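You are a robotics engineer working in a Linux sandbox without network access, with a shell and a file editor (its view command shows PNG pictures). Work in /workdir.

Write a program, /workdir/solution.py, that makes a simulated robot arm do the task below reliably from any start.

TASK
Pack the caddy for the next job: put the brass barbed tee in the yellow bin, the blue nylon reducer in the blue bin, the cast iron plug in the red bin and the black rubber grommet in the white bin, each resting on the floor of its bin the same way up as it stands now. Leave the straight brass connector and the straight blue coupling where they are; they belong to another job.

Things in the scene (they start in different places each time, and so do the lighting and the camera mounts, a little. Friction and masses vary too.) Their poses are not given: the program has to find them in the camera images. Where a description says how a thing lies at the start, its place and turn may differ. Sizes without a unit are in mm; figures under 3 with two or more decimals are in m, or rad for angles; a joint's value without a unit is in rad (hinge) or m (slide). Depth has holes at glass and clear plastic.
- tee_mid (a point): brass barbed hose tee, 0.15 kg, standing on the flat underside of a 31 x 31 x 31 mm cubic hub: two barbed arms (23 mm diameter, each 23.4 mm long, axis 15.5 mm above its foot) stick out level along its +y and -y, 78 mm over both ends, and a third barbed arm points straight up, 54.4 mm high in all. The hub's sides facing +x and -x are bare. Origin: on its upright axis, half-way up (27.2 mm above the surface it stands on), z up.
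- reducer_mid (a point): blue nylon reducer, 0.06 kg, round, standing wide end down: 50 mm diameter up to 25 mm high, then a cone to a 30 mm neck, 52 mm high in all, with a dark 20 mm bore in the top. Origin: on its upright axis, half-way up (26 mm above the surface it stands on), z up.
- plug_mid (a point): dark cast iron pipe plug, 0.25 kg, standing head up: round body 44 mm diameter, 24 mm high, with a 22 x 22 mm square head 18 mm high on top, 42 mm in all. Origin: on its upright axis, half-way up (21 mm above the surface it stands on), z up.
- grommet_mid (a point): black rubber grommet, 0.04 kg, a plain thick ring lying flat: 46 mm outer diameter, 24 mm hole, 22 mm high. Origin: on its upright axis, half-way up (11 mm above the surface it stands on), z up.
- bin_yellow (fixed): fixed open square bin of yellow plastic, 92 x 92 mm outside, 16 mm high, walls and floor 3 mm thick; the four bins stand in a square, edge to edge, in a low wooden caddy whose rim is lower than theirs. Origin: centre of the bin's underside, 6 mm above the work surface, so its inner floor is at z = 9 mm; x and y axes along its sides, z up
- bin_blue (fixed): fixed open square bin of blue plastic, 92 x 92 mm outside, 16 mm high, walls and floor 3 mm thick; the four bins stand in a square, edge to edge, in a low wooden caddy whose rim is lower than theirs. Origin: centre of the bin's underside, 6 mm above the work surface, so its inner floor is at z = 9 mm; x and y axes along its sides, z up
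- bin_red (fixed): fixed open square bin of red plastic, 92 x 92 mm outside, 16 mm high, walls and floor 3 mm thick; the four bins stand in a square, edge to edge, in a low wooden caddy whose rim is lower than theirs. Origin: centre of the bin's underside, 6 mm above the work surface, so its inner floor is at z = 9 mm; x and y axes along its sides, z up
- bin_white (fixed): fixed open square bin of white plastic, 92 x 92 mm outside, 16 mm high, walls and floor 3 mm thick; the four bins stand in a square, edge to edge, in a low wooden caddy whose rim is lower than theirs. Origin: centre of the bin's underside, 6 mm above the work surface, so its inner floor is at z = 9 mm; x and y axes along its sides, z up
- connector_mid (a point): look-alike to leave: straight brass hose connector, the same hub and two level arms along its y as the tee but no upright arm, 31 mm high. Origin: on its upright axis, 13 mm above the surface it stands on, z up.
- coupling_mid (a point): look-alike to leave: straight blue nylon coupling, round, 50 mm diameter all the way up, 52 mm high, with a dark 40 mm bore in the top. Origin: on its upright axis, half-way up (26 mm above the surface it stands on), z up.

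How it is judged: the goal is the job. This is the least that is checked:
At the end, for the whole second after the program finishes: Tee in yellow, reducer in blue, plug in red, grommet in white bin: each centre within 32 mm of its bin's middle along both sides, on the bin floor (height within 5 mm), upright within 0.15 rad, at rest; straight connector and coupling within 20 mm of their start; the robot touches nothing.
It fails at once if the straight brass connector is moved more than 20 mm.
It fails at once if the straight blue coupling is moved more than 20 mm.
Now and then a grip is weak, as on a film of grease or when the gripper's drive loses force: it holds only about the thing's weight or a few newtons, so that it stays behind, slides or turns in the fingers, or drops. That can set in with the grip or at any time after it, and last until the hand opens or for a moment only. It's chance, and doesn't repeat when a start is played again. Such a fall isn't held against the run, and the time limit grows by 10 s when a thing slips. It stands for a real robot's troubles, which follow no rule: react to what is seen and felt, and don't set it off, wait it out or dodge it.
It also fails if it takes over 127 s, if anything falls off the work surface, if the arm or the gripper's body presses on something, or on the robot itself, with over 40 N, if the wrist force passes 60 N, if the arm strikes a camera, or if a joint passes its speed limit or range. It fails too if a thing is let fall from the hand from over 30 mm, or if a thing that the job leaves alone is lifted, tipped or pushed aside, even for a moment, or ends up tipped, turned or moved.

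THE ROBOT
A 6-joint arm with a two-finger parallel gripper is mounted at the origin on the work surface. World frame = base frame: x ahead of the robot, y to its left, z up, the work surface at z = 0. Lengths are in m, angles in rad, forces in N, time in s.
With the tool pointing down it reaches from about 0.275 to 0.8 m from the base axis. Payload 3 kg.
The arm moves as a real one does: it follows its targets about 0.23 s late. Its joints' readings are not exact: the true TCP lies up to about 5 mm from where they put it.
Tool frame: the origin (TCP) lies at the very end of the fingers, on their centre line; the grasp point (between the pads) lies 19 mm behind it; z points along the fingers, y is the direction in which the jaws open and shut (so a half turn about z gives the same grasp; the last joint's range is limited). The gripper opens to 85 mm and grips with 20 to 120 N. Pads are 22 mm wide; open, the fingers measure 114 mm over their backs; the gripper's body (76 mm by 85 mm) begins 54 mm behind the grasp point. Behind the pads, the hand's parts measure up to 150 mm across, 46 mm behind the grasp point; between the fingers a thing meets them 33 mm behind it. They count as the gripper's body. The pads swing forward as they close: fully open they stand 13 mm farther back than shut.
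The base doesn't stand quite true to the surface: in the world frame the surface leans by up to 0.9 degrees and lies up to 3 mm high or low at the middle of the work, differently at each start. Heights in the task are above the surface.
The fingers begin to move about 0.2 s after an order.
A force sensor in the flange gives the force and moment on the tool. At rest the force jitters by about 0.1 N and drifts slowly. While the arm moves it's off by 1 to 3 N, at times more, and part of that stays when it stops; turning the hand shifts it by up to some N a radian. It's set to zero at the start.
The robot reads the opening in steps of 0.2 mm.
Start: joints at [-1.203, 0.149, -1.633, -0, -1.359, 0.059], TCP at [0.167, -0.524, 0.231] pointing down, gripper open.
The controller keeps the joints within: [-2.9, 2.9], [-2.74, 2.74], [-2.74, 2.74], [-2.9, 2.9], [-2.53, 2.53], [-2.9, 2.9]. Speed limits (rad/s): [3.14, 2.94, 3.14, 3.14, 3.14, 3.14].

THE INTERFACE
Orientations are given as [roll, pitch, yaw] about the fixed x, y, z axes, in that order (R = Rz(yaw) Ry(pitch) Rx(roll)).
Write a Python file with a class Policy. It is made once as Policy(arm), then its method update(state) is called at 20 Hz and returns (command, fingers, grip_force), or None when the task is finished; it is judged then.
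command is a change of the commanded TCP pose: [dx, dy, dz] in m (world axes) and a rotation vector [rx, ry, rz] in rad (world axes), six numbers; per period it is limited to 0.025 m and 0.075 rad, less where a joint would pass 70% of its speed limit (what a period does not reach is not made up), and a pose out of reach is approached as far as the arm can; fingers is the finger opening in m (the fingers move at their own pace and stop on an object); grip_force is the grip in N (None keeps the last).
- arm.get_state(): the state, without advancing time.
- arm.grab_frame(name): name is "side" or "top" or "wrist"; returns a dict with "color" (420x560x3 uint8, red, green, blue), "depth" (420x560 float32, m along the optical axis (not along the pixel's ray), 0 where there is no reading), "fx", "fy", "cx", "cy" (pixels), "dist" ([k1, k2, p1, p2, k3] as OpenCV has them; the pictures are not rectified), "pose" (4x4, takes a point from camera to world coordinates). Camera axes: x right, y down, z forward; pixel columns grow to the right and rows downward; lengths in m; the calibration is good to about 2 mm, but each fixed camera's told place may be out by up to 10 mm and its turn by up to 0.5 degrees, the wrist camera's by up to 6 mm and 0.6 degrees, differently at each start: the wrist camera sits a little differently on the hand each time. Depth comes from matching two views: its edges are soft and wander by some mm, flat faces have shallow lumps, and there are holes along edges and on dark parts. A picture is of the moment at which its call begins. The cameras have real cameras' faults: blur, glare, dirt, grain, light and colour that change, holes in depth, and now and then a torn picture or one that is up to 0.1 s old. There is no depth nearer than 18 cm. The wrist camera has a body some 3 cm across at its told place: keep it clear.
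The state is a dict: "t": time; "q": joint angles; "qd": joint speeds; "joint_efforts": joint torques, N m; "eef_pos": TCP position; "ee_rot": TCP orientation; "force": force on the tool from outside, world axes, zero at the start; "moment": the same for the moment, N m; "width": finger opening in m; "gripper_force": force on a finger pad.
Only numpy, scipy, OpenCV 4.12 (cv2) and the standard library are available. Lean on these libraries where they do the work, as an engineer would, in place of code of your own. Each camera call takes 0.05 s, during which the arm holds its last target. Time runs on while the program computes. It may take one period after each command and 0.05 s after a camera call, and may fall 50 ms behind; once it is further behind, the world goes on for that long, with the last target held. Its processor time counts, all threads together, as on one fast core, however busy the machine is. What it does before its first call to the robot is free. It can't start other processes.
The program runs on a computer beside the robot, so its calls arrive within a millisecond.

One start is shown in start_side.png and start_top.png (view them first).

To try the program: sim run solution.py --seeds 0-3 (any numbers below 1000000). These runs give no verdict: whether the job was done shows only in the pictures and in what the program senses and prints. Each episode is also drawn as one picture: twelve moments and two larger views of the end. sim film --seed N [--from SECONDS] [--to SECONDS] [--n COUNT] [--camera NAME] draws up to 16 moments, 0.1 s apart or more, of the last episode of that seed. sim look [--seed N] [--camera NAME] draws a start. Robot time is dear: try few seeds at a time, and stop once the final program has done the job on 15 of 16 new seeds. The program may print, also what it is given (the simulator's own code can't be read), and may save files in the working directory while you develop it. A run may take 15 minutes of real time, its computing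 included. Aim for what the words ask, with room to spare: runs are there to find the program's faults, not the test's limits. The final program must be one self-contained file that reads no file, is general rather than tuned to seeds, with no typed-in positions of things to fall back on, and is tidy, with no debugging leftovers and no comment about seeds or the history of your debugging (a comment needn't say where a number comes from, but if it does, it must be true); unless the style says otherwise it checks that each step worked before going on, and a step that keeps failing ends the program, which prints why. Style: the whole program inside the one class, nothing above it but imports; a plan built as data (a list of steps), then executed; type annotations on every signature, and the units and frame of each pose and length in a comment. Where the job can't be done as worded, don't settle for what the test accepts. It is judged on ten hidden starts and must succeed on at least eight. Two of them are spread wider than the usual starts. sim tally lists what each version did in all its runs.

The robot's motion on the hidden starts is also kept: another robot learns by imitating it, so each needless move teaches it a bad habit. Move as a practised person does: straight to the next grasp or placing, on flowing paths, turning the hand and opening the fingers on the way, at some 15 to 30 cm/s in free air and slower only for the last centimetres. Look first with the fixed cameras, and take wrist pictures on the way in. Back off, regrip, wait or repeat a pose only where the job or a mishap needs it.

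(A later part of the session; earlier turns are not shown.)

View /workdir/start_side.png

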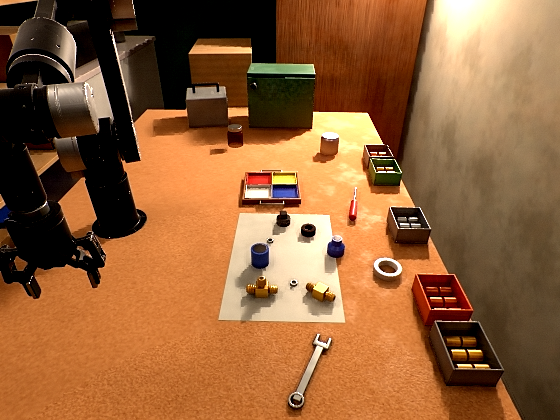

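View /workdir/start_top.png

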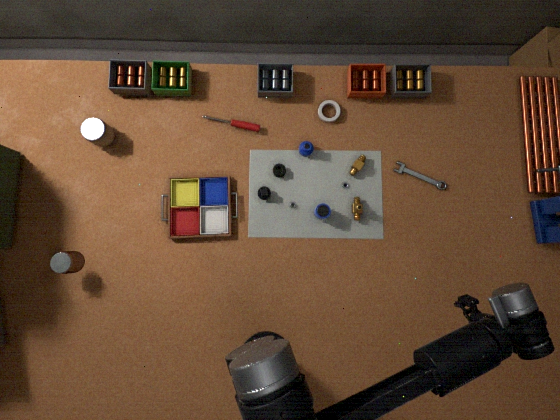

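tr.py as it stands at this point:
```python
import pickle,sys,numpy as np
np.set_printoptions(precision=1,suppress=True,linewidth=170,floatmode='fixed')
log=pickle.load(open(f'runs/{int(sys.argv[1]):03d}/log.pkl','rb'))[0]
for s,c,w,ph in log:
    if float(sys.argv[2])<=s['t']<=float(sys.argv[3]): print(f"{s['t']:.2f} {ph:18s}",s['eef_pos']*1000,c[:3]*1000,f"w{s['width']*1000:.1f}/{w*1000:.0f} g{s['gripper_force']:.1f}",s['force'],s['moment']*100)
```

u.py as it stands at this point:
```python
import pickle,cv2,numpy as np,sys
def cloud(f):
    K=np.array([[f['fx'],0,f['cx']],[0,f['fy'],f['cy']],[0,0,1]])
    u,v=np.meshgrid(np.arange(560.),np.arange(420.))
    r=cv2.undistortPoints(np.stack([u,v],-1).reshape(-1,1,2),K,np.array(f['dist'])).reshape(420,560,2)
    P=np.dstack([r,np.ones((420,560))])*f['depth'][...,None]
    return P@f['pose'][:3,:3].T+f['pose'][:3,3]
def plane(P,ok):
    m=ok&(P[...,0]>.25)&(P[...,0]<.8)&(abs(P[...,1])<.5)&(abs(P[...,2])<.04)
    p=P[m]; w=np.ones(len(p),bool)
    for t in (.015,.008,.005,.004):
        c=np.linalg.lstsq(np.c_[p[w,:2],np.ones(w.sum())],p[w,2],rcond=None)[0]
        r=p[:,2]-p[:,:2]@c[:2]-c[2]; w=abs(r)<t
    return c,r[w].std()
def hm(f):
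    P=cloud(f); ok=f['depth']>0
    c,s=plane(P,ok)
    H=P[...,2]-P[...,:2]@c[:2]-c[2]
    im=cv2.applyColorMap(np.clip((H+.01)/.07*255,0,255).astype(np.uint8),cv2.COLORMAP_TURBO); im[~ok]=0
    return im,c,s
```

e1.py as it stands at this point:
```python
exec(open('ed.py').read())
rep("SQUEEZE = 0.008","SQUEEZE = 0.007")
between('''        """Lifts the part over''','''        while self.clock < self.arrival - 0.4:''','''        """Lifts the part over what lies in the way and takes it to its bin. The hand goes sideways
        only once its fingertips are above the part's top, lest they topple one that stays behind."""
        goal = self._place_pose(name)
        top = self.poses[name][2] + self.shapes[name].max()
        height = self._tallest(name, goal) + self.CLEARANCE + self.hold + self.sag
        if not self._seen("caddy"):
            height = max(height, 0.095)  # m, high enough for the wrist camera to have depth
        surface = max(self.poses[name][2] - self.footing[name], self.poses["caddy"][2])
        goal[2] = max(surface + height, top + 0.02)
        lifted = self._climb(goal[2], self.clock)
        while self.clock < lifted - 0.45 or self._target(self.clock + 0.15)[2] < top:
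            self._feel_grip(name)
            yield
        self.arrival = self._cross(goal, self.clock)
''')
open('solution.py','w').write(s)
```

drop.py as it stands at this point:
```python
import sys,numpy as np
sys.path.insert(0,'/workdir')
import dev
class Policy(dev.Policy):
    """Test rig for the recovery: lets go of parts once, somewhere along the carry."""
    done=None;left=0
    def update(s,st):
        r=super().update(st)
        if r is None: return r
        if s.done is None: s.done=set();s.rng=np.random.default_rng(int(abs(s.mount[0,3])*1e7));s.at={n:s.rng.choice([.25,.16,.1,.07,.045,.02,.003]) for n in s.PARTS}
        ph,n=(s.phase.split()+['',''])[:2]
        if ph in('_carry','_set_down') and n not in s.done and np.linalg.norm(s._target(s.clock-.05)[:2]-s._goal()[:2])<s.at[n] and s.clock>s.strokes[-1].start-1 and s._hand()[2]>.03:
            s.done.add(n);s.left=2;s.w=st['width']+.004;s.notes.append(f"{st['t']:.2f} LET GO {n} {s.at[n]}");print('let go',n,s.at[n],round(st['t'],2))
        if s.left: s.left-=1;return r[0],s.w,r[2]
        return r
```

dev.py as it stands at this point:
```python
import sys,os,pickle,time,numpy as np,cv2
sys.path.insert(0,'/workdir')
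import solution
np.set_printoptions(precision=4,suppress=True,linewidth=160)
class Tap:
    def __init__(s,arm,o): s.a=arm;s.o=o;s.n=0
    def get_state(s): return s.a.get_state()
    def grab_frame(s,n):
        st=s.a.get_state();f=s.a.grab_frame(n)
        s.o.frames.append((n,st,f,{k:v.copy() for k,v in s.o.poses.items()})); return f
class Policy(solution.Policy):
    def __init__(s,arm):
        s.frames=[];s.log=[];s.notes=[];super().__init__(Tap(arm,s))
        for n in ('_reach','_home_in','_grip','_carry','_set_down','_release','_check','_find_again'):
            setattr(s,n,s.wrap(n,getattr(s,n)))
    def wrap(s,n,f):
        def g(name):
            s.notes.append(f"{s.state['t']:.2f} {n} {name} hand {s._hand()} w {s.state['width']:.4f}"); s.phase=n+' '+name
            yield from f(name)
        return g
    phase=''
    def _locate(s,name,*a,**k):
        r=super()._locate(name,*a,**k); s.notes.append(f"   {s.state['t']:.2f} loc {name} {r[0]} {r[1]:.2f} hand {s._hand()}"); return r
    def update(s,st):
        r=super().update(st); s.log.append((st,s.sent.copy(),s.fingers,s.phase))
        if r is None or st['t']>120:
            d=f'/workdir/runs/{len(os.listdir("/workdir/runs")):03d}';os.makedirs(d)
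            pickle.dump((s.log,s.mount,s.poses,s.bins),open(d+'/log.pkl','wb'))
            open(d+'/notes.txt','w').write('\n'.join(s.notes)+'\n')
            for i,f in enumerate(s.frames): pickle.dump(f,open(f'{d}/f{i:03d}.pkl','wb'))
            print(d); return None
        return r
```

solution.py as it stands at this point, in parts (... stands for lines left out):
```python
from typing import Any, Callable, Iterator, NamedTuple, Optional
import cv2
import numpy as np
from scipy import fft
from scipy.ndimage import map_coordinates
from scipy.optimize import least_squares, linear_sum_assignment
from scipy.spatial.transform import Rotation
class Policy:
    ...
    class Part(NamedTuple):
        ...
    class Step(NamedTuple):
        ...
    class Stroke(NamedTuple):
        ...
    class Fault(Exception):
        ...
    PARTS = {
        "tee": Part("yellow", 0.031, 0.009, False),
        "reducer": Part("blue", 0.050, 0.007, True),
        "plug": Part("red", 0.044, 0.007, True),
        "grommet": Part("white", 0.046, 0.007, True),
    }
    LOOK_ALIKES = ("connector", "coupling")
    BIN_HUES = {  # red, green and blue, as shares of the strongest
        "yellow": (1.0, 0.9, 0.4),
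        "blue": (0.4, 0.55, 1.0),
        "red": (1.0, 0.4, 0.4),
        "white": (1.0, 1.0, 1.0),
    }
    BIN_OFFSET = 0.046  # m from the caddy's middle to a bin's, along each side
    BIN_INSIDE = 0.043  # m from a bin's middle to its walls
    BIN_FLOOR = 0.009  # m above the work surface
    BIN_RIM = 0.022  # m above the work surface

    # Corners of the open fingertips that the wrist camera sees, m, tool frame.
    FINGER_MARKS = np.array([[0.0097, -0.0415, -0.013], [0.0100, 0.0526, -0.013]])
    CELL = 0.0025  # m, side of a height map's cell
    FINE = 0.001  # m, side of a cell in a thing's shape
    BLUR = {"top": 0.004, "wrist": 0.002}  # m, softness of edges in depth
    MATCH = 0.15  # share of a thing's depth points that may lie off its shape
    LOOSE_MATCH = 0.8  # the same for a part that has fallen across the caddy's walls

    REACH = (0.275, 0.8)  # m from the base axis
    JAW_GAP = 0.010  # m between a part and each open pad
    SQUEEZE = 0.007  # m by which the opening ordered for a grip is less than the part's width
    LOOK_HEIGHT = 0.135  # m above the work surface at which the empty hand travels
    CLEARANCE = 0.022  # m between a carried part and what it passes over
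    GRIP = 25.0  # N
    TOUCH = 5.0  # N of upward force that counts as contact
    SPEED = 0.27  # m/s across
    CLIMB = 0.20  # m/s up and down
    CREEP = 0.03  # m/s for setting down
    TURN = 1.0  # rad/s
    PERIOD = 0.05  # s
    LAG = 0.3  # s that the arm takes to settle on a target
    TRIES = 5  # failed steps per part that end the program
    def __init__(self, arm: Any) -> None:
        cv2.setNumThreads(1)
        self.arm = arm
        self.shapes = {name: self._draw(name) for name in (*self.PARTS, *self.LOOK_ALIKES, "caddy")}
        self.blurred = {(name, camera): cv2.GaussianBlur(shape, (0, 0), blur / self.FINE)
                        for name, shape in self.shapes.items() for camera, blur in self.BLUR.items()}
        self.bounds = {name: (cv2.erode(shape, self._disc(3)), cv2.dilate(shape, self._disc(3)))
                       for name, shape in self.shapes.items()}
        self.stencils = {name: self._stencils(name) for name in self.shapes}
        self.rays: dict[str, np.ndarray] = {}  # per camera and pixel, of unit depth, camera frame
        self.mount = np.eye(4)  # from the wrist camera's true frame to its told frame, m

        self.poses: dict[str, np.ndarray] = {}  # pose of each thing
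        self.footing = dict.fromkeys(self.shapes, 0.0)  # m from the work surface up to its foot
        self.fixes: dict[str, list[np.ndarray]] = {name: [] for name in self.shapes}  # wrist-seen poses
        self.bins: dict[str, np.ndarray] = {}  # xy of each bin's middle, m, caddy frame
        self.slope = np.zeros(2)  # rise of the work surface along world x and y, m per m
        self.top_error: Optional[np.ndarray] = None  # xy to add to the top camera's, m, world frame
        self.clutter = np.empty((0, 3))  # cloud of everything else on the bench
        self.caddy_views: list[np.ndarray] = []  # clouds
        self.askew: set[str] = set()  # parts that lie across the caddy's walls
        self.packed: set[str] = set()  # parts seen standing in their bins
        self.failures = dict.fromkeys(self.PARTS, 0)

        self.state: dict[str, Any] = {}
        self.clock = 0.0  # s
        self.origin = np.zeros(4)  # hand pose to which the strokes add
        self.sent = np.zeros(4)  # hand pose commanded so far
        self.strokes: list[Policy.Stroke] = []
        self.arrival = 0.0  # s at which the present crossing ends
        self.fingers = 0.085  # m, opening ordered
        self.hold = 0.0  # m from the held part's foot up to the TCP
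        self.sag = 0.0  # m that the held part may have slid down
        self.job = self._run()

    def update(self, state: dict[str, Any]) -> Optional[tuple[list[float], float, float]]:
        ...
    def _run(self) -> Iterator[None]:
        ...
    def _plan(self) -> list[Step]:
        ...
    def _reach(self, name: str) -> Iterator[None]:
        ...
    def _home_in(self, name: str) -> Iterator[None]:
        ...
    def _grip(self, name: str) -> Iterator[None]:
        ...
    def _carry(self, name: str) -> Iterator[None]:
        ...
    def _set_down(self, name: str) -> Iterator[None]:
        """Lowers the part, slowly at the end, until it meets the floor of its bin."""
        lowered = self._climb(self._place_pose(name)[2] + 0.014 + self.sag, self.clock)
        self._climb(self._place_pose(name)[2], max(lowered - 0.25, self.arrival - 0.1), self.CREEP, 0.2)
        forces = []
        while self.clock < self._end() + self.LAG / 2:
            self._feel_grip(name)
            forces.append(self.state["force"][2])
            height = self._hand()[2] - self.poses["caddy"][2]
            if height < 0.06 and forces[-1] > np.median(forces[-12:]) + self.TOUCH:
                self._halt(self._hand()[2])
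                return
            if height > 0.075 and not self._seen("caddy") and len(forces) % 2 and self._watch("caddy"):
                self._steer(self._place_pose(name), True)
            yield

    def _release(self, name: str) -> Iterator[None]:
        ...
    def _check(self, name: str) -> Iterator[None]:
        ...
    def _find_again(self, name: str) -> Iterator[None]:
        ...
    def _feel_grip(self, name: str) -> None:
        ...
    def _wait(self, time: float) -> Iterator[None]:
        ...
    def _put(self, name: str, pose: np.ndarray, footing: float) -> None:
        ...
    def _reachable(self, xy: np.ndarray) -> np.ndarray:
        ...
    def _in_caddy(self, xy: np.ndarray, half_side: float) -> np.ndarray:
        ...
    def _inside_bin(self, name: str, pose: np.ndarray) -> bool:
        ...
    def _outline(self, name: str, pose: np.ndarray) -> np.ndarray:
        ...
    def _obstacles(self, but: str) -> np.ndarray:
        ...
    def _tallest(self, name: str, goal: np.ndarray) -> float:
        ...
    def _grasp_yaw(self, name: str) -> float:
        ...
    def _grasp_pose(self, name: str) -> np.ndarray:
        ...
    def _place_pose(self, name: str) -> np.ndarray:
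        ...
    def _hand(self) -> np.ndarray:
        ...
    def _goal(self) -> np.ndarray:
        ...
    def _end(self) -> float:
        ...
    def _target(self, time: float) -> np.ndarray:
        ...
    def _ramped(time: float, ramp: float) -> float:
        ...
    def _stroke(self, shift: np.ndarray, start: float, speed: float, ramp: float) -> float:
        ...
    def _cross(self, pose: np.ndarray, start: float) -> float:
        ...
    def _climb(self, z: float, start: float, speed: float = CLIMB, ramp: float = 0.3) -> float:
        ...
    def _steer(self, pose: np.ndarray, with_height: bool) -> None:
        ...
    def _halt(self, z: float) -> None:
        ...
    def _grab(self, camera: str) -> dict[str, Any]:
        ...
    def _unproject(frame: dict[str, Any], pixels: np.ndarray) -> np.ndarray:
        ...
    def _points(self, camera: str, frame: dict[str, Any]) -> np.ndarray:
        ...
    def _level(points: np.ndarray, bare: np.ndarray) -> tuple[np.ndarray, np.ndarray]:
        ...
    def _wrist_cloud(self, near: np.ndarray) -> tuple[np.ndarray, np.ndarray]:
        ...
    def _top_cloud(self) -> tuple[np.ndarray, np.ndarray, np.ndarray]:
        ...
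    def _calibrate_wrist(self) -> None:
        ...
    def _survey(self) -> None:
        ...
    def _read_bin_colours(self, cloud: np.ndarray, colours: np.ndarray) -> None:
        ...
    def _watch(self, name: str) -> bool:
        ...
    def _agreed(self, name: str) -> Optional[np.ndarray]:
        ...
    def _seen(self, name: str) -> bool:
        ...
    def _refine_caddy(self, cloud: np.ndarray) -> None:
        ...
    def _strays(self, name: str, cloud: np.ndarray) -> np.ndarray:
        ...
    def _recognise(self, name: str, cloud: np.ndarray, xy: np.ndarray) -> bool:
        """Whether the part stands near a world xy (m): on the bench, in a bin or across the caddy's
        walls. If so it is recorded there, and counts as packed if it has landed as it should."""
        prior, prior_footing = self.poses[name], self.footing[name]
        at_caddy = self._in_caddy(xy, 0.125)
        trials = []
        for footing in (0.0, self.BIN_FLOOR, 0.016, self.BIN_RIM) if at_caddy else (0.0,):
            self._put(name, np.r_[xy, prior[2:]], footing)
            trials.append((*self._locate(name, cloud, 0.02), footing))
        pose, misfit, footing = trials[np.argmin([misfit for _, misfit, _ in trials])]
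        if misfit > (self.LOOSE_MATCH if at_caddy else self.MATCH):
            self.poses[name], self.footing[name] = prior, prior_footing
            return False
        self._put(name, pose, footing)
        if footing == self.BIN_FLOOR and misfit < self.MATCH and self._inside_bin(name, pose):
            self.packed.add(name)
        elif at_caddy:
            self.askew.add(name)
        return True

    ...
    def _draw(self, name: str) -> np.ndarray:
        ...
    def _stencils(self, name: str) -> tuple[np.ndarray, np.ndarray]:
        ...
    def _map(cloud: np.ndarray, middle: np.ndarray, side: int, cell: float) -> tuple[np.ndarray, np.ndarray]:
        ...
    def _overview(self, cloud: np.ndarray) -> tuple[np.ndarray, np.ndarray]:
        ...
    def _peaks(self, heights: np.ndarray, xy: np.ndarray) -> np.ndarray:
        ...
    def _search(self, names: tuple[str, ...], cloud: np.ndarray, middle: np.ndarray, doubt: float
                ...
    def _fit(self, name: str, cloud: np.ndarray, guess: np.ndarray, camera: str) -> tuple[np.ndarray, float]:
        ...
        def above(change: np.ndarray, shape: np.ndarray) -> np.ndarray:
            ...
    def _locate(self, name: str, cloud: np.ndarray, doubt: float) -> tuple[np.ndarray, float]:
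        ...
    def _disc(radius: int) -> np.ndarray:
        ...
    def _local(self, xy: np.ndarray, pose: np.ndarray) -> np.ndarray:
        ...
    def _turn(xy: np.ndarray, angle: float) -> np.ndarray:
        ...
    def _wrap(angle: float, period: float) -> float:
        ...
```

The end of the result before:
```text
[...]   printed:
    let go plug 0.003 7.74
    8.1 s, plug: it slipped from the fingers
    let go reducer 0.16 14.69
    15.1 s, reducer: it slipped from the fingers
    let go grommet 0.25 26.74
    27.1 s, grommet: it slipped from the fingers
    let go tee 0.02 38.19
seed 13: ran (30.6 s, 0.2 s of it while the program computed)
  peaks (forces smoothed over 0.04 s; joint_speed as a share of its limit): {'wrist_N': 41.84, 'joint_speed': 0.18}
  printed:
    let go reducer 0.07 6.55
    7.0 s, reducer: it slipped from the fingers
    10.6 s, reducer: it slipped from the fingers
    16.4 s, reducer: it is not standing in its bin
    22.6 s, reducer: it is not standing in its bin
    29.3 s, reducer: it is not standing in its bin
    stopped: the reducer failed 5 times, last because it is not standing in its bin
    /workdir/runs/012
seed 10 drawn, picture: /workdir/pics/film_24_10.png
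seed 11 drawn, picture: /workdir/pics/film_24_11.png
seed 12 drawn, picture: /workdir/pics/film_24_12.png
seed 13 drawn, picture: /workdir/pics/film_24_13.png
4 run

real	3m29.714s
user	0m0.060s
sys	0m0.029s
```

```bash
cd /workdir; sim film --seed 10 --from 13.7 --to 16.9 --n 12 --camera wrist; sim film --seed 12 --from 37.8 --to 38.56 --n 8 --camera wrist; python3 - <<'E'
import cv2,numpy as np
cv2.imwrite('a.png',np.vstack([np.hstack([cv2.imread(f'pics/film_24_{k}.png')[675:,:600] for k in r]) for r in((10,11),(12,13))]))
E
ls -t pics | head -3; python3 tr.py 10 6.5 7.8
```

View /workdir/a.png

```text
picture: /workdir/pics/part_1_10.png
picture: /workdir/pics/part_2_12.png
part_2_12.png
part_1_10.png
film_24_13.png
6.57 _set_down plug     [520.7 258.5 105.8] [530.2 310.4 101.3] w42.8/37 g25.9 [-0.3 -0.0 -2.7] [12.0 -1.4  3.0]
6.62 _set_down plug     [522.7 269.3 105.7] [531.4 316.0  97.6] w42.8/37 g25.9 [-0.5 -0.3 -2.4] [ 9.2 -2.3  4.8]
6.72 _set_down plug     [525.7 287.3 105.1] [532.4 319.5  91.4] w42.8/37 g25.9 [ 0.1 -0.3 -1.6] [8.0 0.6 3.1]
6.77 _set_down plug     [526.9 294.5 104.5] [533.2 321.2  83.0] w42.8/37 g25.9 [-0.5 -1.2 -2.0] [ 8.5 -2.0  5.5]
6.82 _set_down plug     [528.2 300.8 103.4] [533.8 321.6  73.4] w42.8/37 g25.9 [-0.3 -0.3 -1.7] [ 5.0 -0.9  3.5]
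6.87 _set_down plug     [529.2 306.1 101.2] [534.1 321.4  63.5] w42.8/37 g25.9 [-0.8 -0.3 -0.9] [ 8.7 -3.1  2.7]
6.92 _set_down plug     [529.5 310.0  97.3] [534.2 321.4  53.9] w46.6/37 g0.0 [ 0.3 -0.7  0.8] [5.3 1.3 3.0]
6.97 _set_down plug     [530.0 313.1  91.8] [534.2 321.4  45.5] w46.9/37 g0.0 [ 0.0 -0.8  0.4] [3.2 1.5 2.5]
7.02 _set_down plug     [531.4 315.8  84.5] [534.2 321.4  39.0] w40.9/37 g0.0 [-0.1 -0.3  0.8] [6.9 0.5 3.5]
7.07 _find_again plug   [532.5 317.8  76.3] [534.2 321.4  59.0] w37.1/64 g0.0 [ 0.2 -0.5 -0.2] [4.1 0.2 3.0]
7.12 _find_again plug   [533.7 319.3  68.3] [534.2 321.4  79.0] w37.1/64 g0.0 [-0.3 -0.9 -0.1] [ 3.3 -0.3  4.3]
7.17 _find_again plug   [534.7 320.3  61.4] [534.2 321.4  86.5] w37.1/64 g3.4 [-0.6  0.6  5.6] [ 1.0 25.7 -0.3]
7.22 _find_again plug   [534.6 320.7  58.8] [534.2 321.4  88.0] w37.1/64 g13.9 [-5.3 -0.2 35.2] [-69.9 153.5 -10.7]
7.27 _find_again plug   [534.9 321.2  59.8] [534.2 321.4  91.8] w37.1/64 g5.6 [-2.2 -0.7 14.8] [-17.4  57.6  -1.3]
7.32 _find_again plug   [534.2 320.8  61.9] [534.1 321.3  98.0] w42.8/64 g0.0 [ 0.2 -0.6 -0.4] [ 2.6 -1.5  1.3]
7.37 _find_again plug   [533.0 320.0  65.4] [534.1 321.2 106.5] w50.2/64 g0.0 [-0.6 -0.6 -1.0] [ 0.2 -0.7  1.9]
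7.42 _find_again plug   [532.5 319.6  70.7] [534.0 321.0 116.2] w57.7/64 g0.0 [-0.4 -1.0 -0.7] [ 2.4 -1.2  4.0]
7.47 _find_again plug   [532.7 319.8  77.4] [533.9 320.7 125.2] w63.6/64 g0.0 [-0.3 -0.1 -0.8] [ 1.7 -1.8  1.9]
7.52 _find_again plug   [533.2 320.2  85.2] [533.7 320.4 132.3] w64.0/64 g0.0 [-0.8 -1.4  0.5] [ 4.3 -2.7  4.4]
7.57 _find_again plug   [533.7 320.5  93.7] [533.6 320.2 136.8] w64.0/64 g0.0 [-0.7 -0.5 -0.4] [ 3.3 -3.3  3.6]
7.62 _find_again plug   [534.0 320.6 102.6] [533.5 319.9 138.9] w64.0/64 g0.0 [-0.4 -1.2 -0.1] [ 1.4 -3.8  4.7]
7.67 _find_again plug   [534.2 320.8 111.4] [533.4 319.7 139.4] w64.0/64 g0.0 [ 0.4 -1.2 -0.1] [ 3.8 -2.5  4.4]
7.72 _find_again plug   [534.3 320.9 119.5] [533.4 319.6 139.4] w64.0/64 g0.0 [-0.1 -1.4  0.7] [ 4.4 -1.0  3.9]
7.77 _find_again plug   [534.4 320.9 126.1] [533.4 319.6 139.4] w64.0/64 g0.0 [-0.3 -0.8  0.1] [ 2.9 -2.7  1.9]
```

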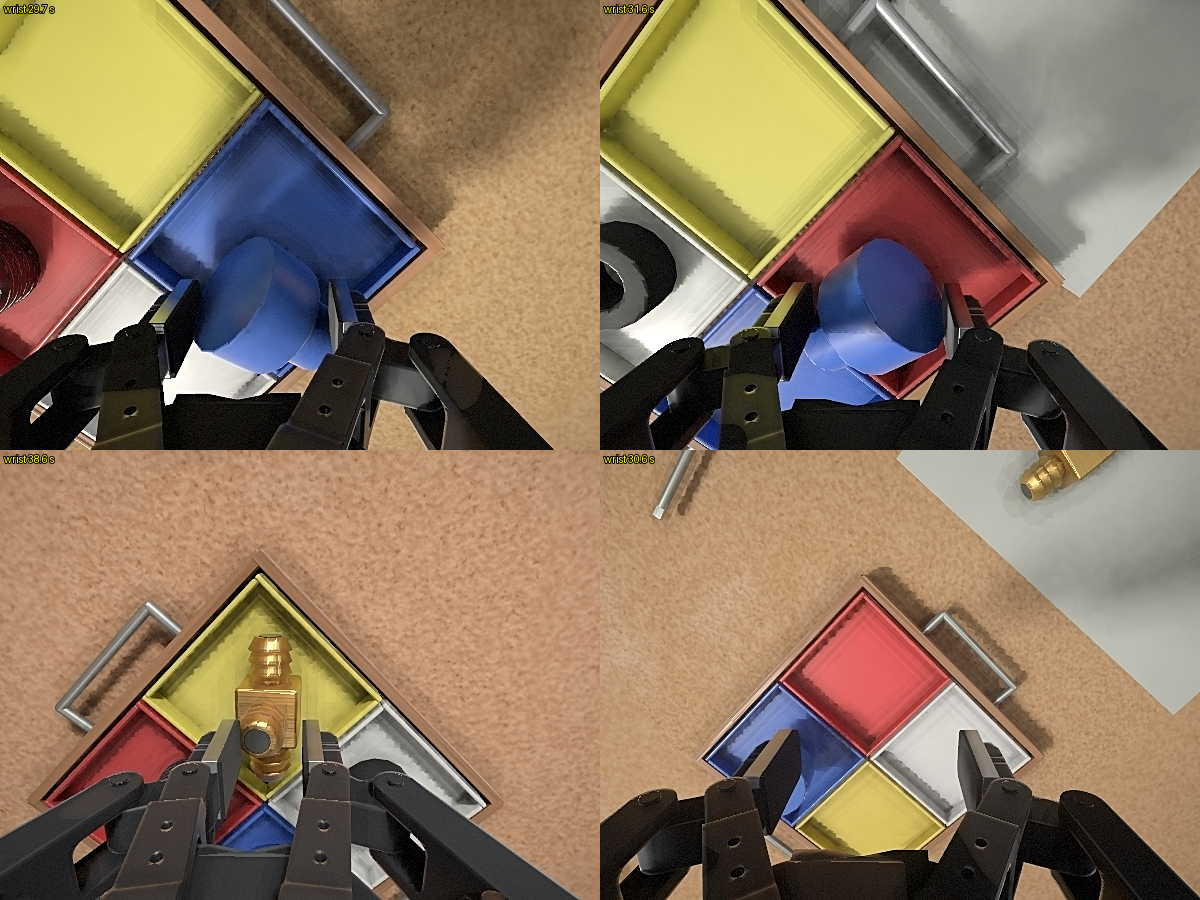

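```bash
cd /workdir; for r in 010 011 012; do echo $r; grep -A7 -h _find_again runs/$r/notes.txt | cut -c1-110 | head -40; done; python3 tr.py 12 9.6 10.8; cat > fa.py <<'E'
import pickle,glob,re,numpy as np,cv2,sys
from u import cloud
ims=[]
for r in sys.argv[1:]:
    T=[float(l.split()[0]) for l in open(f'runs/{r}/notes.txt') if '_find_again' in l][:3]
    F=[pickle.load(open(f,'rb')) for f in sorted(glob.glob(f'runs/{r}/f*.pkl'))]
    for t in T:
        n,st,f,ps=next(x for x in F if x[1]['t']>t);H=cloud(f)[...,2]
        im=cv2.applyColorMap(np.clip((H+.005)/.08*255,0,255).astype(np.uint8),cv2.COLORMAP_TURBO); im[f['depth']==0]=0
        c=np.clip(f['color']*(150/np.percentile(f['color'],70)),0,255).astype(np.uint8)
        ims.append(np.hstack([c[40:340,130:430,::-1],im[40:340,130:430]]))
while len(ims)%3: ims.append(ims[0]*0)
cv2.imwrite('a.png',np.vstack([np.hstack(ims[i:i+3]) for i in range(0,len(ims),3)]))
E
python3 fa.py 010 011 012
```

View /workdir/a.png

```text
010
7.07 _find_again plug hand [ 0.5325  0.3178  0.0763 -0.9202] w 0.0371
   8.07 loc plug [ 0.535   0.33    0.0045 -0.9185] 1.00 hand [ 0.533   0.32    0.1383 -0.9168]
   8.07 loc plug [0.5335 0.3295 0.0135 0.    ] 0.00 hand [ 0.533   0.32    0.1383 -0.9168]
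   8.07 loc plug [0.5331 0.3308 0.0205 0.    ] 0.50 hand [ 0.533   0.32    0.1383 -0.9168]
   8.07 loc plug [0.5321 0.3361 0.0265 0.    ] 0.50 hand [ 0.533   0.32    0.1383 -0.9168]
8.07 _reach reducer hand [ 0.533   0.32    0.1383 -0.9168] w 0.0640
8.07 _home_in reducer hand [ 0.533   0.32    0.1383 -0.9168] w 0.0640
   9.62 loc reducer [ 0.6358 -0.1326  0.0011  0.    ] 1.00 hand [ 0.5958  0.0383  0.1414 -0.9082]
--
14.02 _find_again reducer hand [ 0.4479  0.2169  0.0883 -0.9218] w 0.0432
   14.97 loc reducer [ 0.425   0.265   0.005  -0.9193] 1.00 hand [ 0.4386  0.2304  0.1385 -0.9161]
   14.97 loc reducer [0.4248 0.2632 0.014  0.    ] 0.22 hand [ 0.4386  0.2304  0.1385 -0.9161]
   14.97 loc reducer [0.4237 0.2645 0.021  0.    ] 0.50 hand [ 0.4386  0.2304  0.1385 -0.9161]
   14.97 loc reducer [0.4218 0.2666 0.027  0.    ] 0.50 hand [ 0.4386  0.2304  0.1385 -0.9161]
14.97 _reach reducer hand [ 0.4386  0.2304  0.1385 -0.9161] w 0.0700
14.97 _home_in reducer hand [ 0.4386  0.2304  0.1385 -0.9161] w 0.0700
   15.02 loc reducer [0.4249 0.2636 0.014  0.    ] 0.22 hand [ 0.4388  0.2299  0.1388 -0.9164]
--
16.87 _find_again reducer hand [ 0.4248  0.2641  0.0287 -0.9452] w 0.0572
   18.37 loc reducer [0.425 0.265 0.005 0.   ] 1.00 hand [ 0.4238  0.2636  0.1872 -0.9448]
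   18.37 loc reducer [0.4232 0.2645 0.014  0.    ] 0.26 hand [ 0.4238  0.2636  0.1872 -0.9448]
   18.37 loc reducer [0.4226 0.2654 0.021  0.    ] 0.50 hand [ 0.4238  0.2636  0.1872 -0.9448]
   18.37 loc reducer [0.4218 0.2664 0.027  0.    ] 0.50 hand [ 0.4238  0.2636  0.1872 -0.9448]
18.37 _reach reducer hand [ 0.4238  0.2636  0.1872 -0.9448] w 0.0700
18.37 _home_in reducer hand [ 0.4238  0.2636  0.1872 -0.9448] w 0.0700
   18.42 loc reducer [0.4231 0.2648 0.014  0.    ] 0.26 hand [ 0.4238  0.2636  0.1877 -0.9448]
--
20.32 _find_again reducer hand [ 0.4234  0.2642  0.0284 -0.9413] w 0.0575
   22.02 loc reducer [0.42   0.265  0.0051 0.    ] 1.00 hand [ 0.4224  0.2638  0.2271 -0.9402]
   22.02 loc reducer [0.4216 0.2649 0.0141 0.    ] 0.26 hand [ 0.4224  0.2638  0.2271 -0.9402]
   22.02 loc reducer [0.421  0.2655 0.0211 0.    ] 0.50 hand [ 0.4224  0.2638  0.2271 -0.9402]
   22.02 loc reducer [0.4199 0.2665 0.0271 0.    ] 0.50 hand [ 0.4224  0.2638  0.2271 -0.9402]
22.02 _reach reducer hand [ 0.4224  0.2638  0.2271 -0.9402] w 0.0700
22.02 _home_in reducer hand [ 0.4224  0.2638  0.2271 -0.9402] w 0.0700
   22.12 loc reducer [0.4215 0.2647 0.014  0.    ] 0.26 hand [ 0.4224  0.2638  0.2279 -0.9402]
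--
24.17 _find_again reducer hand [ 0.4218  0.2633  0.0284 -0.9402] w 0.0570
   26.07 loc reducer [0.42   0.265  0.0051 0.    ] 1.00 hand [ 0.4208  0.2633  0.2671 -0.939 ]
   26.07 loc reducer [0.4195 0.264  0.0141 0.    ] 0.26 hand [ 0.4208  0.2633  0.2671 -0.939 ]
   26.07 loc reducer [0.4192 0.2646 0.0211 0.    ] 0.49 hand [ 0.4208  0.2633  0.2671 -0.939 ]
011
6.17 _find_again grommet hand [ 0.5609  0.0625  0.0979 -0.8221] w 0.0390
   7.07 loc grommet [ 0.57    0.085  -0.0016 -0.8644] 1.00 hand [ 0.5699  0.0964  0.1358 -0.907 ]
   7.07 loc grommet [ 0.5688  0.0828  0.0074 -0.    ] 0.00 hand [ 0.5699  0.0964  0.1358 -0.907 ]
   7.07 loc grommet [ 0.5682  0.0839  0.0144 -0.    ] 0.50 hand [ 0.5699  0.0964  0.1358 -0.907 ]
   7.07 loc grommet [ 0.57    0.085   0.0204 -0.8644] 1.00 hand [ 0.5699  0.0964  0.1358 -0.907 ]
7.07 _reach grommet hand [ 0.5699  0.0964  0.1358 -0.907 ] w 0.0659
7.07 _home_in grommet hand [ 0.5699  0.0964  0.1358 -0.907 ] w 0.0659
   7.12 loc grommet [0.5687 0.0828 0.0074 0.    ] 0.00 hand [ 0.5691  0.0954  0.1352 -0.9072]
--
15.92 _find_again reducer hand [ 0.4685  0.0858  0.0732 -0.9449] w 0.0430
   16.97 loc reducer [ 0.47    0.115  -0.001  -0.9491] 1.00 hand [ 0.4768  0.1201  0.1356 -0.9536]
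   16.97 loc reducer [0.4739 0.1154 0.008  0.    ] 0.24 hand [ 0.4768  0.1201  0.1356 -0.9536]
   16.97 loc reducer [0.4735 0.1168 0.015  0.    ] 0.50 hand [ 0.4768  0.1201  0.1356 -0.9536]
   16.97 loc reducer [0.4729 0.1188 0.021  0.    ] 0.50 hand [ 0.4768  0.1201  0.1356 -0.9536]
16.97 _reach reducer hand [ 0.4768  0.1201  0.1356 -0.9536] w 0.0700
16.97 _home_in reducer hand [ 0.4768  0.1201  0.1356 -0.9536] w 0.0700
   17.02 loc reducer [0.4738 0.1154 0.008  0.    ] 0.26 hand [ 0.4761  0.1193  0.1351 -0.9537]
--
18.77 _find_again reducer hand [ 0.4741  0.1147  0.0222 -0.9613] w 0.0570
   20.27 loc reducer [ 0.47   0.115 -0.001  0.   ] 1.00 hand [ 0.4737  0.1144  0.1809 -0.9618]
   20.27 loc reducer [0.4746 0.1156 0.008  0.    ] 0.24 hand [ 0.4737  0.1144  0.1809 -0.9618]
   20.27 loc reducer [0.4744 0.1169 0.015  0.    ] 0.50 hand [ 0.4737  0.1144  0.1809 -0.9618]
   20.27 loc reducer [0.4737 0.1188 0.021  0.    ] 0.50 hand [ 0.4737  0.1144  0.1809 -0.9618]
20.27 _reach reducer hand [ 0.4737  0.1144  0.1809 -0.9618] w 0.0700
20.27 _home_in reducer hand [ 0.4737  0.1144  0.1809 -0.9618] w 0.0700
   20.32 loc reducer [0.4745 0.1156 0.008  0.    ] 0.25 hand [ 0.4737  0.1144  0.1813 -0.9617]
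--
22.22 _find_again reducer hand [ 0.4754  0.1147  0.0221 -0.9623] w 0.0570
   23.92 loc reducer [ 0.475  0.115 -0.001  0.   ] 1.00 hand [ 0.4748  0.1148  0.2209 -0.9617]
   23.92 loc reducer [0.4751 0.1157 0.008  0.    ] 0.25 hand [ 0.4748  0.1148  0.2209 -0.9617]
   23.92 loc reducer [0.4749 0.1166 0.015  0.    ] 0.50 hand [ 0.4748  0.1148  0.2209 -0.9617]
   23.92 loc reducer [0.4743 0.118  0.021  0.    ] 0.50 hand [ 0.4748  0.1148  0.2209 -0.9617]
23.92 _reach reducer hand [ 0.4748  0.1148  0.2209 -0.9617] w 0.0700
23.92 _home_in reducer hand [ 0.4748  0.1148  0.2209 -0.9617] w 0.0700
   24.02 loc reducer [0.475  0.1156 0.008  0.    ] 0.27 hand [ 0.4749  0.1148  0.2218 -0.9617]
--
26.07 _find_again reducer hand [ 0.476   0.1149  0.0221 -0.9603] w 0.0570
   27.97 loc reducer [ 0.475  0.115 -0.001  0.   ] 1.00 hand [ 0.4755  0.115   0.2609 -0.9604]
   27.97 loc reducer [0.4752 0.1154 0.008  0.    ] 0.26 hand [ 0.4755  0.115   0.2609 -0.9604]
   27.97 loc reducer [0.4746 0.1163 0.015  0.    ] 0.50 hand [ 0.4755  0.115   0.2609 -0.9604]
012
7.00 _find_again reducer hand [ 0.6032  0.2653  0.1031 -0.8913] w 0.0430
   7.85 loc reducer [ 0.61    0.32    0.0033 -0.8875] 1.00 hand [ 0.6083  0.28    0.1395 -0.8809]
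   7.85 loc reducer [ 0.61    0.32    0.0123 -0.8875] 1.00 hand [ 0.6083  0.28    0.1395 -0.8809]
   7.85 loc reducer [0.6135 0.3167 0.0193 0.    ] 0.61 hand [ 0.6083  0.28    0.1395 -0.8809]
   7.85 loc reducer [0.6135 0.3171 0.0253 0.    ] 0.56 hand [ 0.6083  0.28    0.1395 -0.8809]
7.85 _reach reducer hand [ 0.6083  0.28    0.1395 -0.8809] w 0.0700
7.85 _home_in reducer hand [ 0.6083  0.28    0.1395 -0.8809] w 0.0700
   7.90 loc reducer [0.6136 0.317  0.0253 0.    ] 0.56 hand [ 0.6085  0.2793  0.1399 -0.8816]
--
10.55 _find_again reducer hand [ 0.6104  0.3156  0.0726 -0.8231] w 0.0432
   11.70 loc reducer [ 0.605   0.32    0.0033 -0.8395] 1.00 hand [ 0.6124  0.3049  0.1768 -0.8588]
   11.70 loc reducer [ 0.605   0.32    0.0123 -0.8395] 1.00 hand [ 0.6124  0.3049  0.1768 -0.8588]
   11.70 loc reducer [0.6088 0.3141 0.0193 0.    ] 0.59 hand [ 0.6124  0.3049  0.1768 -0.8588]
   11.70 loc reducer [0.6086 0.3143 0.0253 0.    ] 0.55 hand [ 0.6124  0.3049  0.1768 -0.8588]
11.70 _reach reducer hand [ 0.6124  0.3049  0.1768 -0.8588] w 0.0700
11.70 _home_in reducer hand [ 0.6124  0.3049  0.1768 -0.8588] w 0.0700
   11.75 loc reducer [0.6088 0.3143 0.0253 0.    ] 0.55 hand [ 0.6121  0.3056  0.1772 -0.858 ]
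--
16.35 _find_again reducer hand [ 0.6024  0.2171  0.1376 -0.8737] w 0.0659
   17.80 loc reducer [ 0.61    0.295   0.0032 -0.8736] 1.00 hand [ 0.6133  0.284   0.2292 -0.8741]
   17.80 loc reducer [ 0.61    0.295   0.0122 -0.8736] 1.00 hand [ 0.6133  0.284   0.2292 -0.8741]
   17.80 loc reducer [0.6126 0.2897 0.0192 0.    ] 0.58 hand [ 0.6133  0.284   0.2292 -0.8741]
   17.80 loc reducer [0.6125 0.2898 0.0252 0.    ] 0.53 hand [ 0.6133  0.284   0.2292 -0.8741]
17.80 _reach reducer hand [ 0.6133  0.284   0.2292 -0.8741] w 0.0700
17.80 _home_in reducer hand [ 0.6133  0.284   0.2292 -0.8741] w 0.0700
   17.85 loc reducer [0.6123 0.2902 0.0251 0.    ] 0.51 hand [ 0.6131  0.2856  0.2287 -0.8735]
--
22.65 _find_again reducer hand [ 0.6021  0.2179  0.1377 -0.8719] w 0.0659
   24.30 loc reducer [ 0.61    0.295   0.0032 -0.873 ] 1.00 hand [ 0.6132  0.284   0.2694 -0.8742]
   24.30 loc reducer [ 0.61    0.295   0.0122 -0.873 ] 1.00 hand [ 0.6132  0.284   0.2694 -0.8742]
   24.30 loc reducer [0.6123 0.2899 0.0192 0.    ] 0.55 hand [ 0.6132  0.284   0.2694 -0.8742]
   24.30 loc reducer [0.6122 0.2902 0.0252 0.    ] 0.51 hand [ 0.6132  0.284   0.2694 -0.8742]
24.30 _reach reducer hand [ 0.6132  0.284   0.2694 -0.8742] w 0.0700
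24.30 _home_in reducer hand [ 0.6132  0.284   0.2694 -0.8742] w 0.0700
   24.50 loc reducer [0.6126 0.2897 0.0251 0.    ] 0.55 hand [ 0.6129  0.2882  0.268  -0.8726]
9.60 _grip reducer      [613.3 317.2  37.4] [613.5 317.7  32.3] w70.0/43 g0.0 [ 1.0 -0.6  0.4] [2.0 1.1 0.3]
9.65 _grip reducer      [613.5 317.3  35.9] [613.5 317.7  32.3] w70.0/43 g0.0 [ 1.3 -0.5  0.4] [ 2.2  1.5 -1.6]
9.70 _grip reducer      [613.6 317.5  35.1] [613.5 317.7  32.3] w70.0/43 g0.0 [ 1.2 -1.1  0.7] [ 3.9  0.6 -1.8]
9.75 _grip reducer      [613.8 317.6  34.7] [613.5 317.7  32.3] w70.0/43 g0.0 [ 1.1 -0.8  0.8] [ 2.8  0.9 -1.1]
9.80 _grip reducer      [613.8 317.6  34.3] [613.5 317.7  32.3] w64.2/43 g0.0 [ 0.8 -1.1  1.1] [ 2.2  0.1 -1.1]
9.85 _grip reducer      [613.9 317.7  34.1] [613.5 317.7  32.3] w57.0/43 g0.0 [ 0.9 -0.9  0.8] [ 2.9  0.9 -1.2]
9.90 _grip reducer      [613.8 317.6  33.8] [613.5 317.7  32.3] w49.6/43 g0.1 [ 1.3 -0.4  0.8] [ 1.0  3.1 -0.8]
9.95 _carry reducer     [614.0 317.7  33.9] [613.5 317.7  32.5] w49.0/43 g27.6 [ 0.3 -0.7 10.8] [-3.0 17.1 -1.3]
10.00 _carry reducer     [614.0 317.7  33.9] [613.5 317.7  34.0] w49.0/43 g27.6 [ 0.2 -1.1 10.7] [-4.6 21.0 -1.2]
10.05 _carry reducer     [614.0 317.7  33.9] [613.5 317.7  37.7] w49.0/43 g27.6 [ 0.5 -1.4 10.5] [-6.3 19.9 -1.0]
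10.10 _carry reducer     [614.0 317.7  33.9] [613.5 317.7  44.0] w49.0/43 g27.6 [ 0.2 -0.9 10.9] [-5.6 20.1 -1.9]
10.15 _carry reducer     [613.9 317.7  33.8] [613.5 317.7  52.5] w49.0/43 g26.8 [ 1.0 -0.6  0.5] [ 2.5 -0.7 -0.6]
10.20 _carry reducer     [613.9 317.7  33.8] [613.5 317.6  62.3] w49.2/43 g8.9 [ 0.9 -0.4 -0.3] [ 3.7 -0.4  0.6]
10.25 _carry reducer     [613.8 317.6  33.8] [613.5 316.8  72.3] w49.4/43 g4.8 [1.5 0.0 0.4] [ 7.0 -4.2 -0.2]
10.30 _carry reducer     [612.6 316.9  34.5] [613.4 314.9  81.5] w49.4/43 g4.4 [ 0.8 -0.0 -1.1] [ 4.1 -4.1 -2.0]
10.35 _carry reducer     [610.5 315.7  37.6] [613.3 311.9  89.0] w49.4/43 g4.1 [ 0.5 -0.9 -0.7] [ 3.2 -3.0  0.2]
10.40 _carry reducer     [608.9 314.8  43.6] [613.2 308.1  94.0] w49.4/43 g3.4 [-0.0 -0.8 -1.1] [2.0 0.7 1.2]
10.45 _set_down reducer  [608.8 314.8  52.4] [613.1 303.8  96.3] w49.4/43 g2.3 [ 0.4 -0.6 -0.6] [-1.8  3.2 -0.7]
10.50 _set_down reducer  [609.7 315.2  62.6] [613.0 299.5  95.5] w48.8/43 g0.0 [ 0.3 -0.7  1.3] [ 0.0 -2.3  0.3]
10.55 _find_again reducer [610.4 315.6  72.6] [613.0 299.5  95.5] w43.2/70 g0.0 [ 0.3 -0.8  1.8] [ 3.0 -0.5  0.4]
10.60 _find_again reducer [610.8 315.1  80.9] [613.0 299.5  95.5] w43.0/70 g0.0 [ 0.5 -1.2  0.4] [ 2.4 -1.0 -0.0]
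10.65 _find_again reducer [611.8 313.2  87.5] [613.0 299.5  95.8] w43.0/70 g0.0 [ 0.3 -0.7  1.0] [ 1.6 -0.4  0.6]
10.70 _find_again reducer [613.2 310.8  92.4] [613.0 299.5  97.3] w43.0/70 g0.0 [ 1.0 -0.1  1.4] [ 0.3  1.3 -0.7]
10.75 _find_again reducer [614.5 308.5  95.7] [613.0 299.5 101.0] w43.0/70 g0.0 [ 1.0 -0.8  0.0] [-3.1 -2.2  0.7]
10.80 _find_again reducer [615.2 306.4  97.4] [613.0 299.5 107.3] w49.0/70 g0.0 [ 0.9 -0.4 -0.1] [ 0.1 -2.7 -1.3]
```

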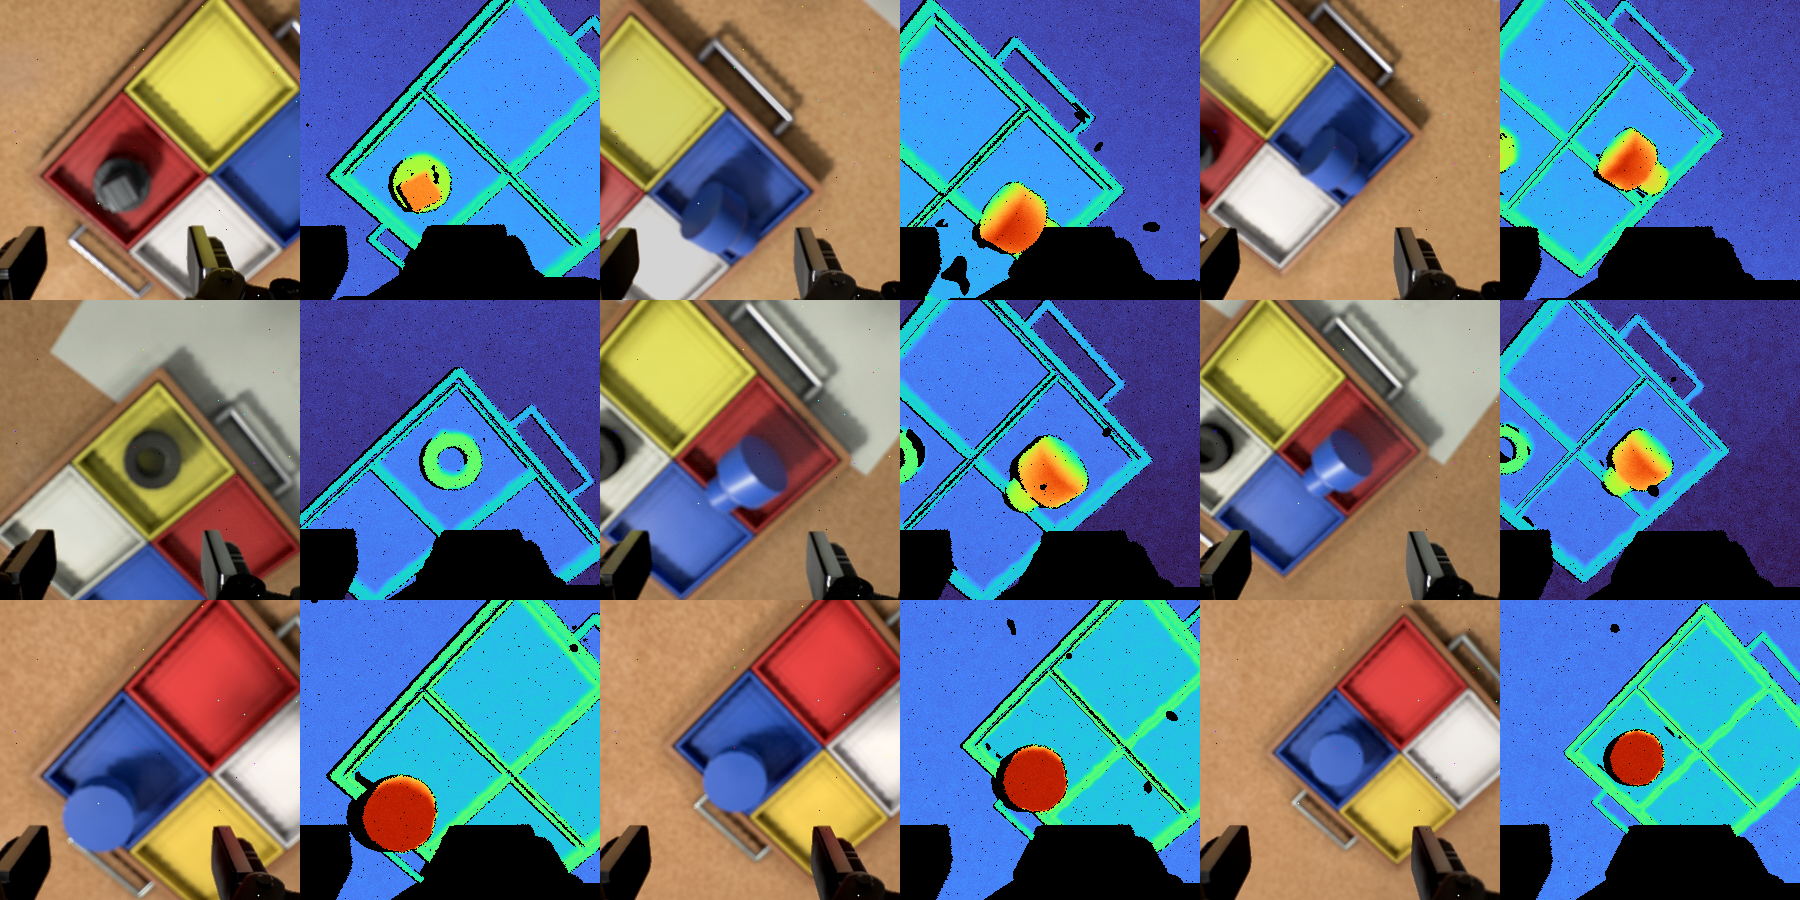

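```bash
cd /workdir; for r in 007 008 009 010 011 012; do grep -h 'loc caddy' runs/$r/notes.txt | cut -c1-110; echo; done
cat > e1.py <<'E'
exec(open('ed.py').read())
rep("MATCH = 0.15  # share of a thing's depth points that may lie off its shape","MATCH = 0.1  # largest misfit, as `_fit` gives it, of a thing that stands upright")
rep("LOOSE_MATCH = 0.8  # the same for a part that has fallen across the caddy's walls","LOOSE_MATCH = 0.5  # the same for a part that leans on the caddy's walls")
rep("# parts that lie across the caddy's walls","# parts that lean on the caddy's walls")
rep("on the bench, in a bin or across the caddy's","on the bench, in a bin or on the caddy's")
rep('''        if misfit > (self.LOOSE_MATCH if at_caddy else self.MATCH):
''','''        # A part that has toppled can pass for one that leans, so that reading is soon given up.
        if misfit > (self.LOOSE_MATCH if at_caddy and self.failures[name] <= 2 else self.MATCH):
''')
rep('''        if footing == self.BIN_FLOOR and misfit < self.MATCH and self._inside_bin(name, pose):
            self.packed.add(name)
        elif at_caddy:
            self.askew.add(name)
''','''        if misfit > self.MATCH:
            self.askew.add(name)
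        elif footing == self.BIN_FLOOR and self._inside_bin(name, pose):
            self.packed.add(name)
''')
rep("self._place_pose(name)[2] + 0.014 + self.sag, self.clock)","self._place_pose(name)[2] + 0.014 + self.sag, self.clock, 0.75 * self.CLIMB)")
open('solution.py','w').write(s)
s=open('drop.py').read()
s=s.replace("[.25,.16,.1,.07,.045,.02,.003]","[.18,.13,.1,.08,.06]").replace("and n not in s.done and","and n not in s.done and n!='reducer' and")
s=s.replace("        if s.left:","        if ph=='_carry' and n=='reducer' and n not in s.done: s.done.add(n);s.hold-=.012\n        if s.left:")
open('drop.py','w').write(s)
E
python3 e1.py; sed -i "s/if r is None or st\['t'\]>120/if r is None or st['t']>120 or abs(st['force']).max()>55/" dev.py; time sim run drop.py --seeds 14-17
```

```text
   6.64 loc caddy [ 0.611   0.2166 -0.0007  0.1267] 0.01 hand [ 0.5612  0.1806  0.1031 -0.6824]
   6.79 loc caddy [ 0.6108  0.2171 -0.0007  0.125 ] 0.10 hand [ 0.5601  0.2142  0.1029 -0.6794]

   6.08 loc caddy [0.5457 0.1665 0.0004 0.1318] 0.01 hand [ 0.4867  0.1232  0.0994 -0.6856]
   6.23 loc caddy [0.5456 0.1668 0.0004 0.1327] 0.05 hand [ 0.4915  0.157   0.0992 -0.68  ]

   6.81 loc caddy [ 0.5031  0.1491  0.0039 -0.0959] 0.01 hand [ 0.5465  0.105   0.1058 -0.8759]
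   6.96 loc caddy [ 0.5032  0.1487  0.0039 -0.0982] 0.02 hand [ 0.5475  0.1391  0.1056 -0.8734]

   6.52 loc caddy [ 0.4827  0.282   0.008  -0.1307] 0.02 hand [ 0.5183  0.246   0.1058 -0.9334]
   6.67 loc caddy [ 0.4824  0.2817  0.008  -0.1322] 0.02 hand [ 0.5243  0.2787  0.1054 -0.9294]

   9.72 loc caddy [ 0.528   0.1386 -0.002  -0.1818] 0.01 hand [ 0.5721  0.0986  0.0836 -0.9706]
   9.87 loc caddy [ 0.5277  0.1383 -0.002  -0.1835] 0.01 hand [ 0.5775  0.1251  0.0961 -0.9704]

   6.70 loc caddy [ 0.5629  0.248   0.0047 -0.0882] 0.02 hand [ 0.5855  0.2101  0.1052 -0.8936]
   6.85 loc caddy [ 0.5626  0.2476  0.0047 -0.089 ] 0.01 hand [ 0.596   0.2425  0.1049 -0.8922]

seed 14: ran (48.98 s, 0.47 s of it while the program computed)
  peaks (forces smoothed over 0.04 s; joint_speed as a share of its limit): {'wrist_N': 50.38, 'joint_speed': 0.23}
  printed:
    let go plug 0.13 5.79
    6.2 s, plug: it slipped from the fingers
    let go grommet 0.1 17.29
    17.7 s, grommet: it slipped from the fingers
    let go tee 0.06 36.29
    36.7 s, tee: it slipped from the fingers
    39.8 s, tee: the fingers closed to 51 mm
    42.9 s, tee: the fingers closed to 51 mm
    44.9 s, tee: it is not seen upright below the hand
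    47.5 s, tee: it is not seen upright below the hand
    stopped: the tee failed 5 times, last because it is not seen upright below the hand
    /workdir/runs/015
seed 15: stopped at 39.95 s: the force at the wrist passed 60 N (39.95 s, 0.25 s of it while the program computed)
  peaks (forces smoothed over 0.04 s; joint_speed as a share of its limit): {'wrist_N': 60.62, 'joint_speed': 0.2}
  printed:
    4.2 s, reducer: it slipped from the fingers
    7.6 s, reducer: it slipped from the fingers
    let go plug 0.1 22.7
    23.1 s, plug: it slipped from the fingers
    29.2 s, plug: it is not standing in its bin
    35.0 s, plug: it is not standing in its bin
    /workdir/runs/016
seed 16: ran (7.42 s, 0.18 s of it while the program computed)
  peaks (forces smoothed over 0.04 s; joint_speed as a share of its limit): {'wrist_N': 62.51, 'joint_speed': 0.24}
  printed:
    /workdir/runs/013
seed 17: ran (18.3 s, 0.2 s of it while the program computed)
  peaks (forces smoothed over 0.04 s; joint_speed as a share of its limit): {'wrist_N': 58.15, 'joint_speed': 0.17}
  printed:
    let go grommet 0.13 6.05
    6.5 s, grommet: it slipped from the fingers
    /workdir/runs/014
seed 14 drawn, picture: /workdir/pics/film_28_14.png
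seed 15 drawn, picture: /workdir/pics/film_28_15.png
seed 16 drawn, picture: /workdir/pics/film_28_16.png
seed 17 drawn, picture: /workdir/pics/film_28_17.png
4 run

real	3m44.683s
user	0m0.059s
sys	0m0.030s
```

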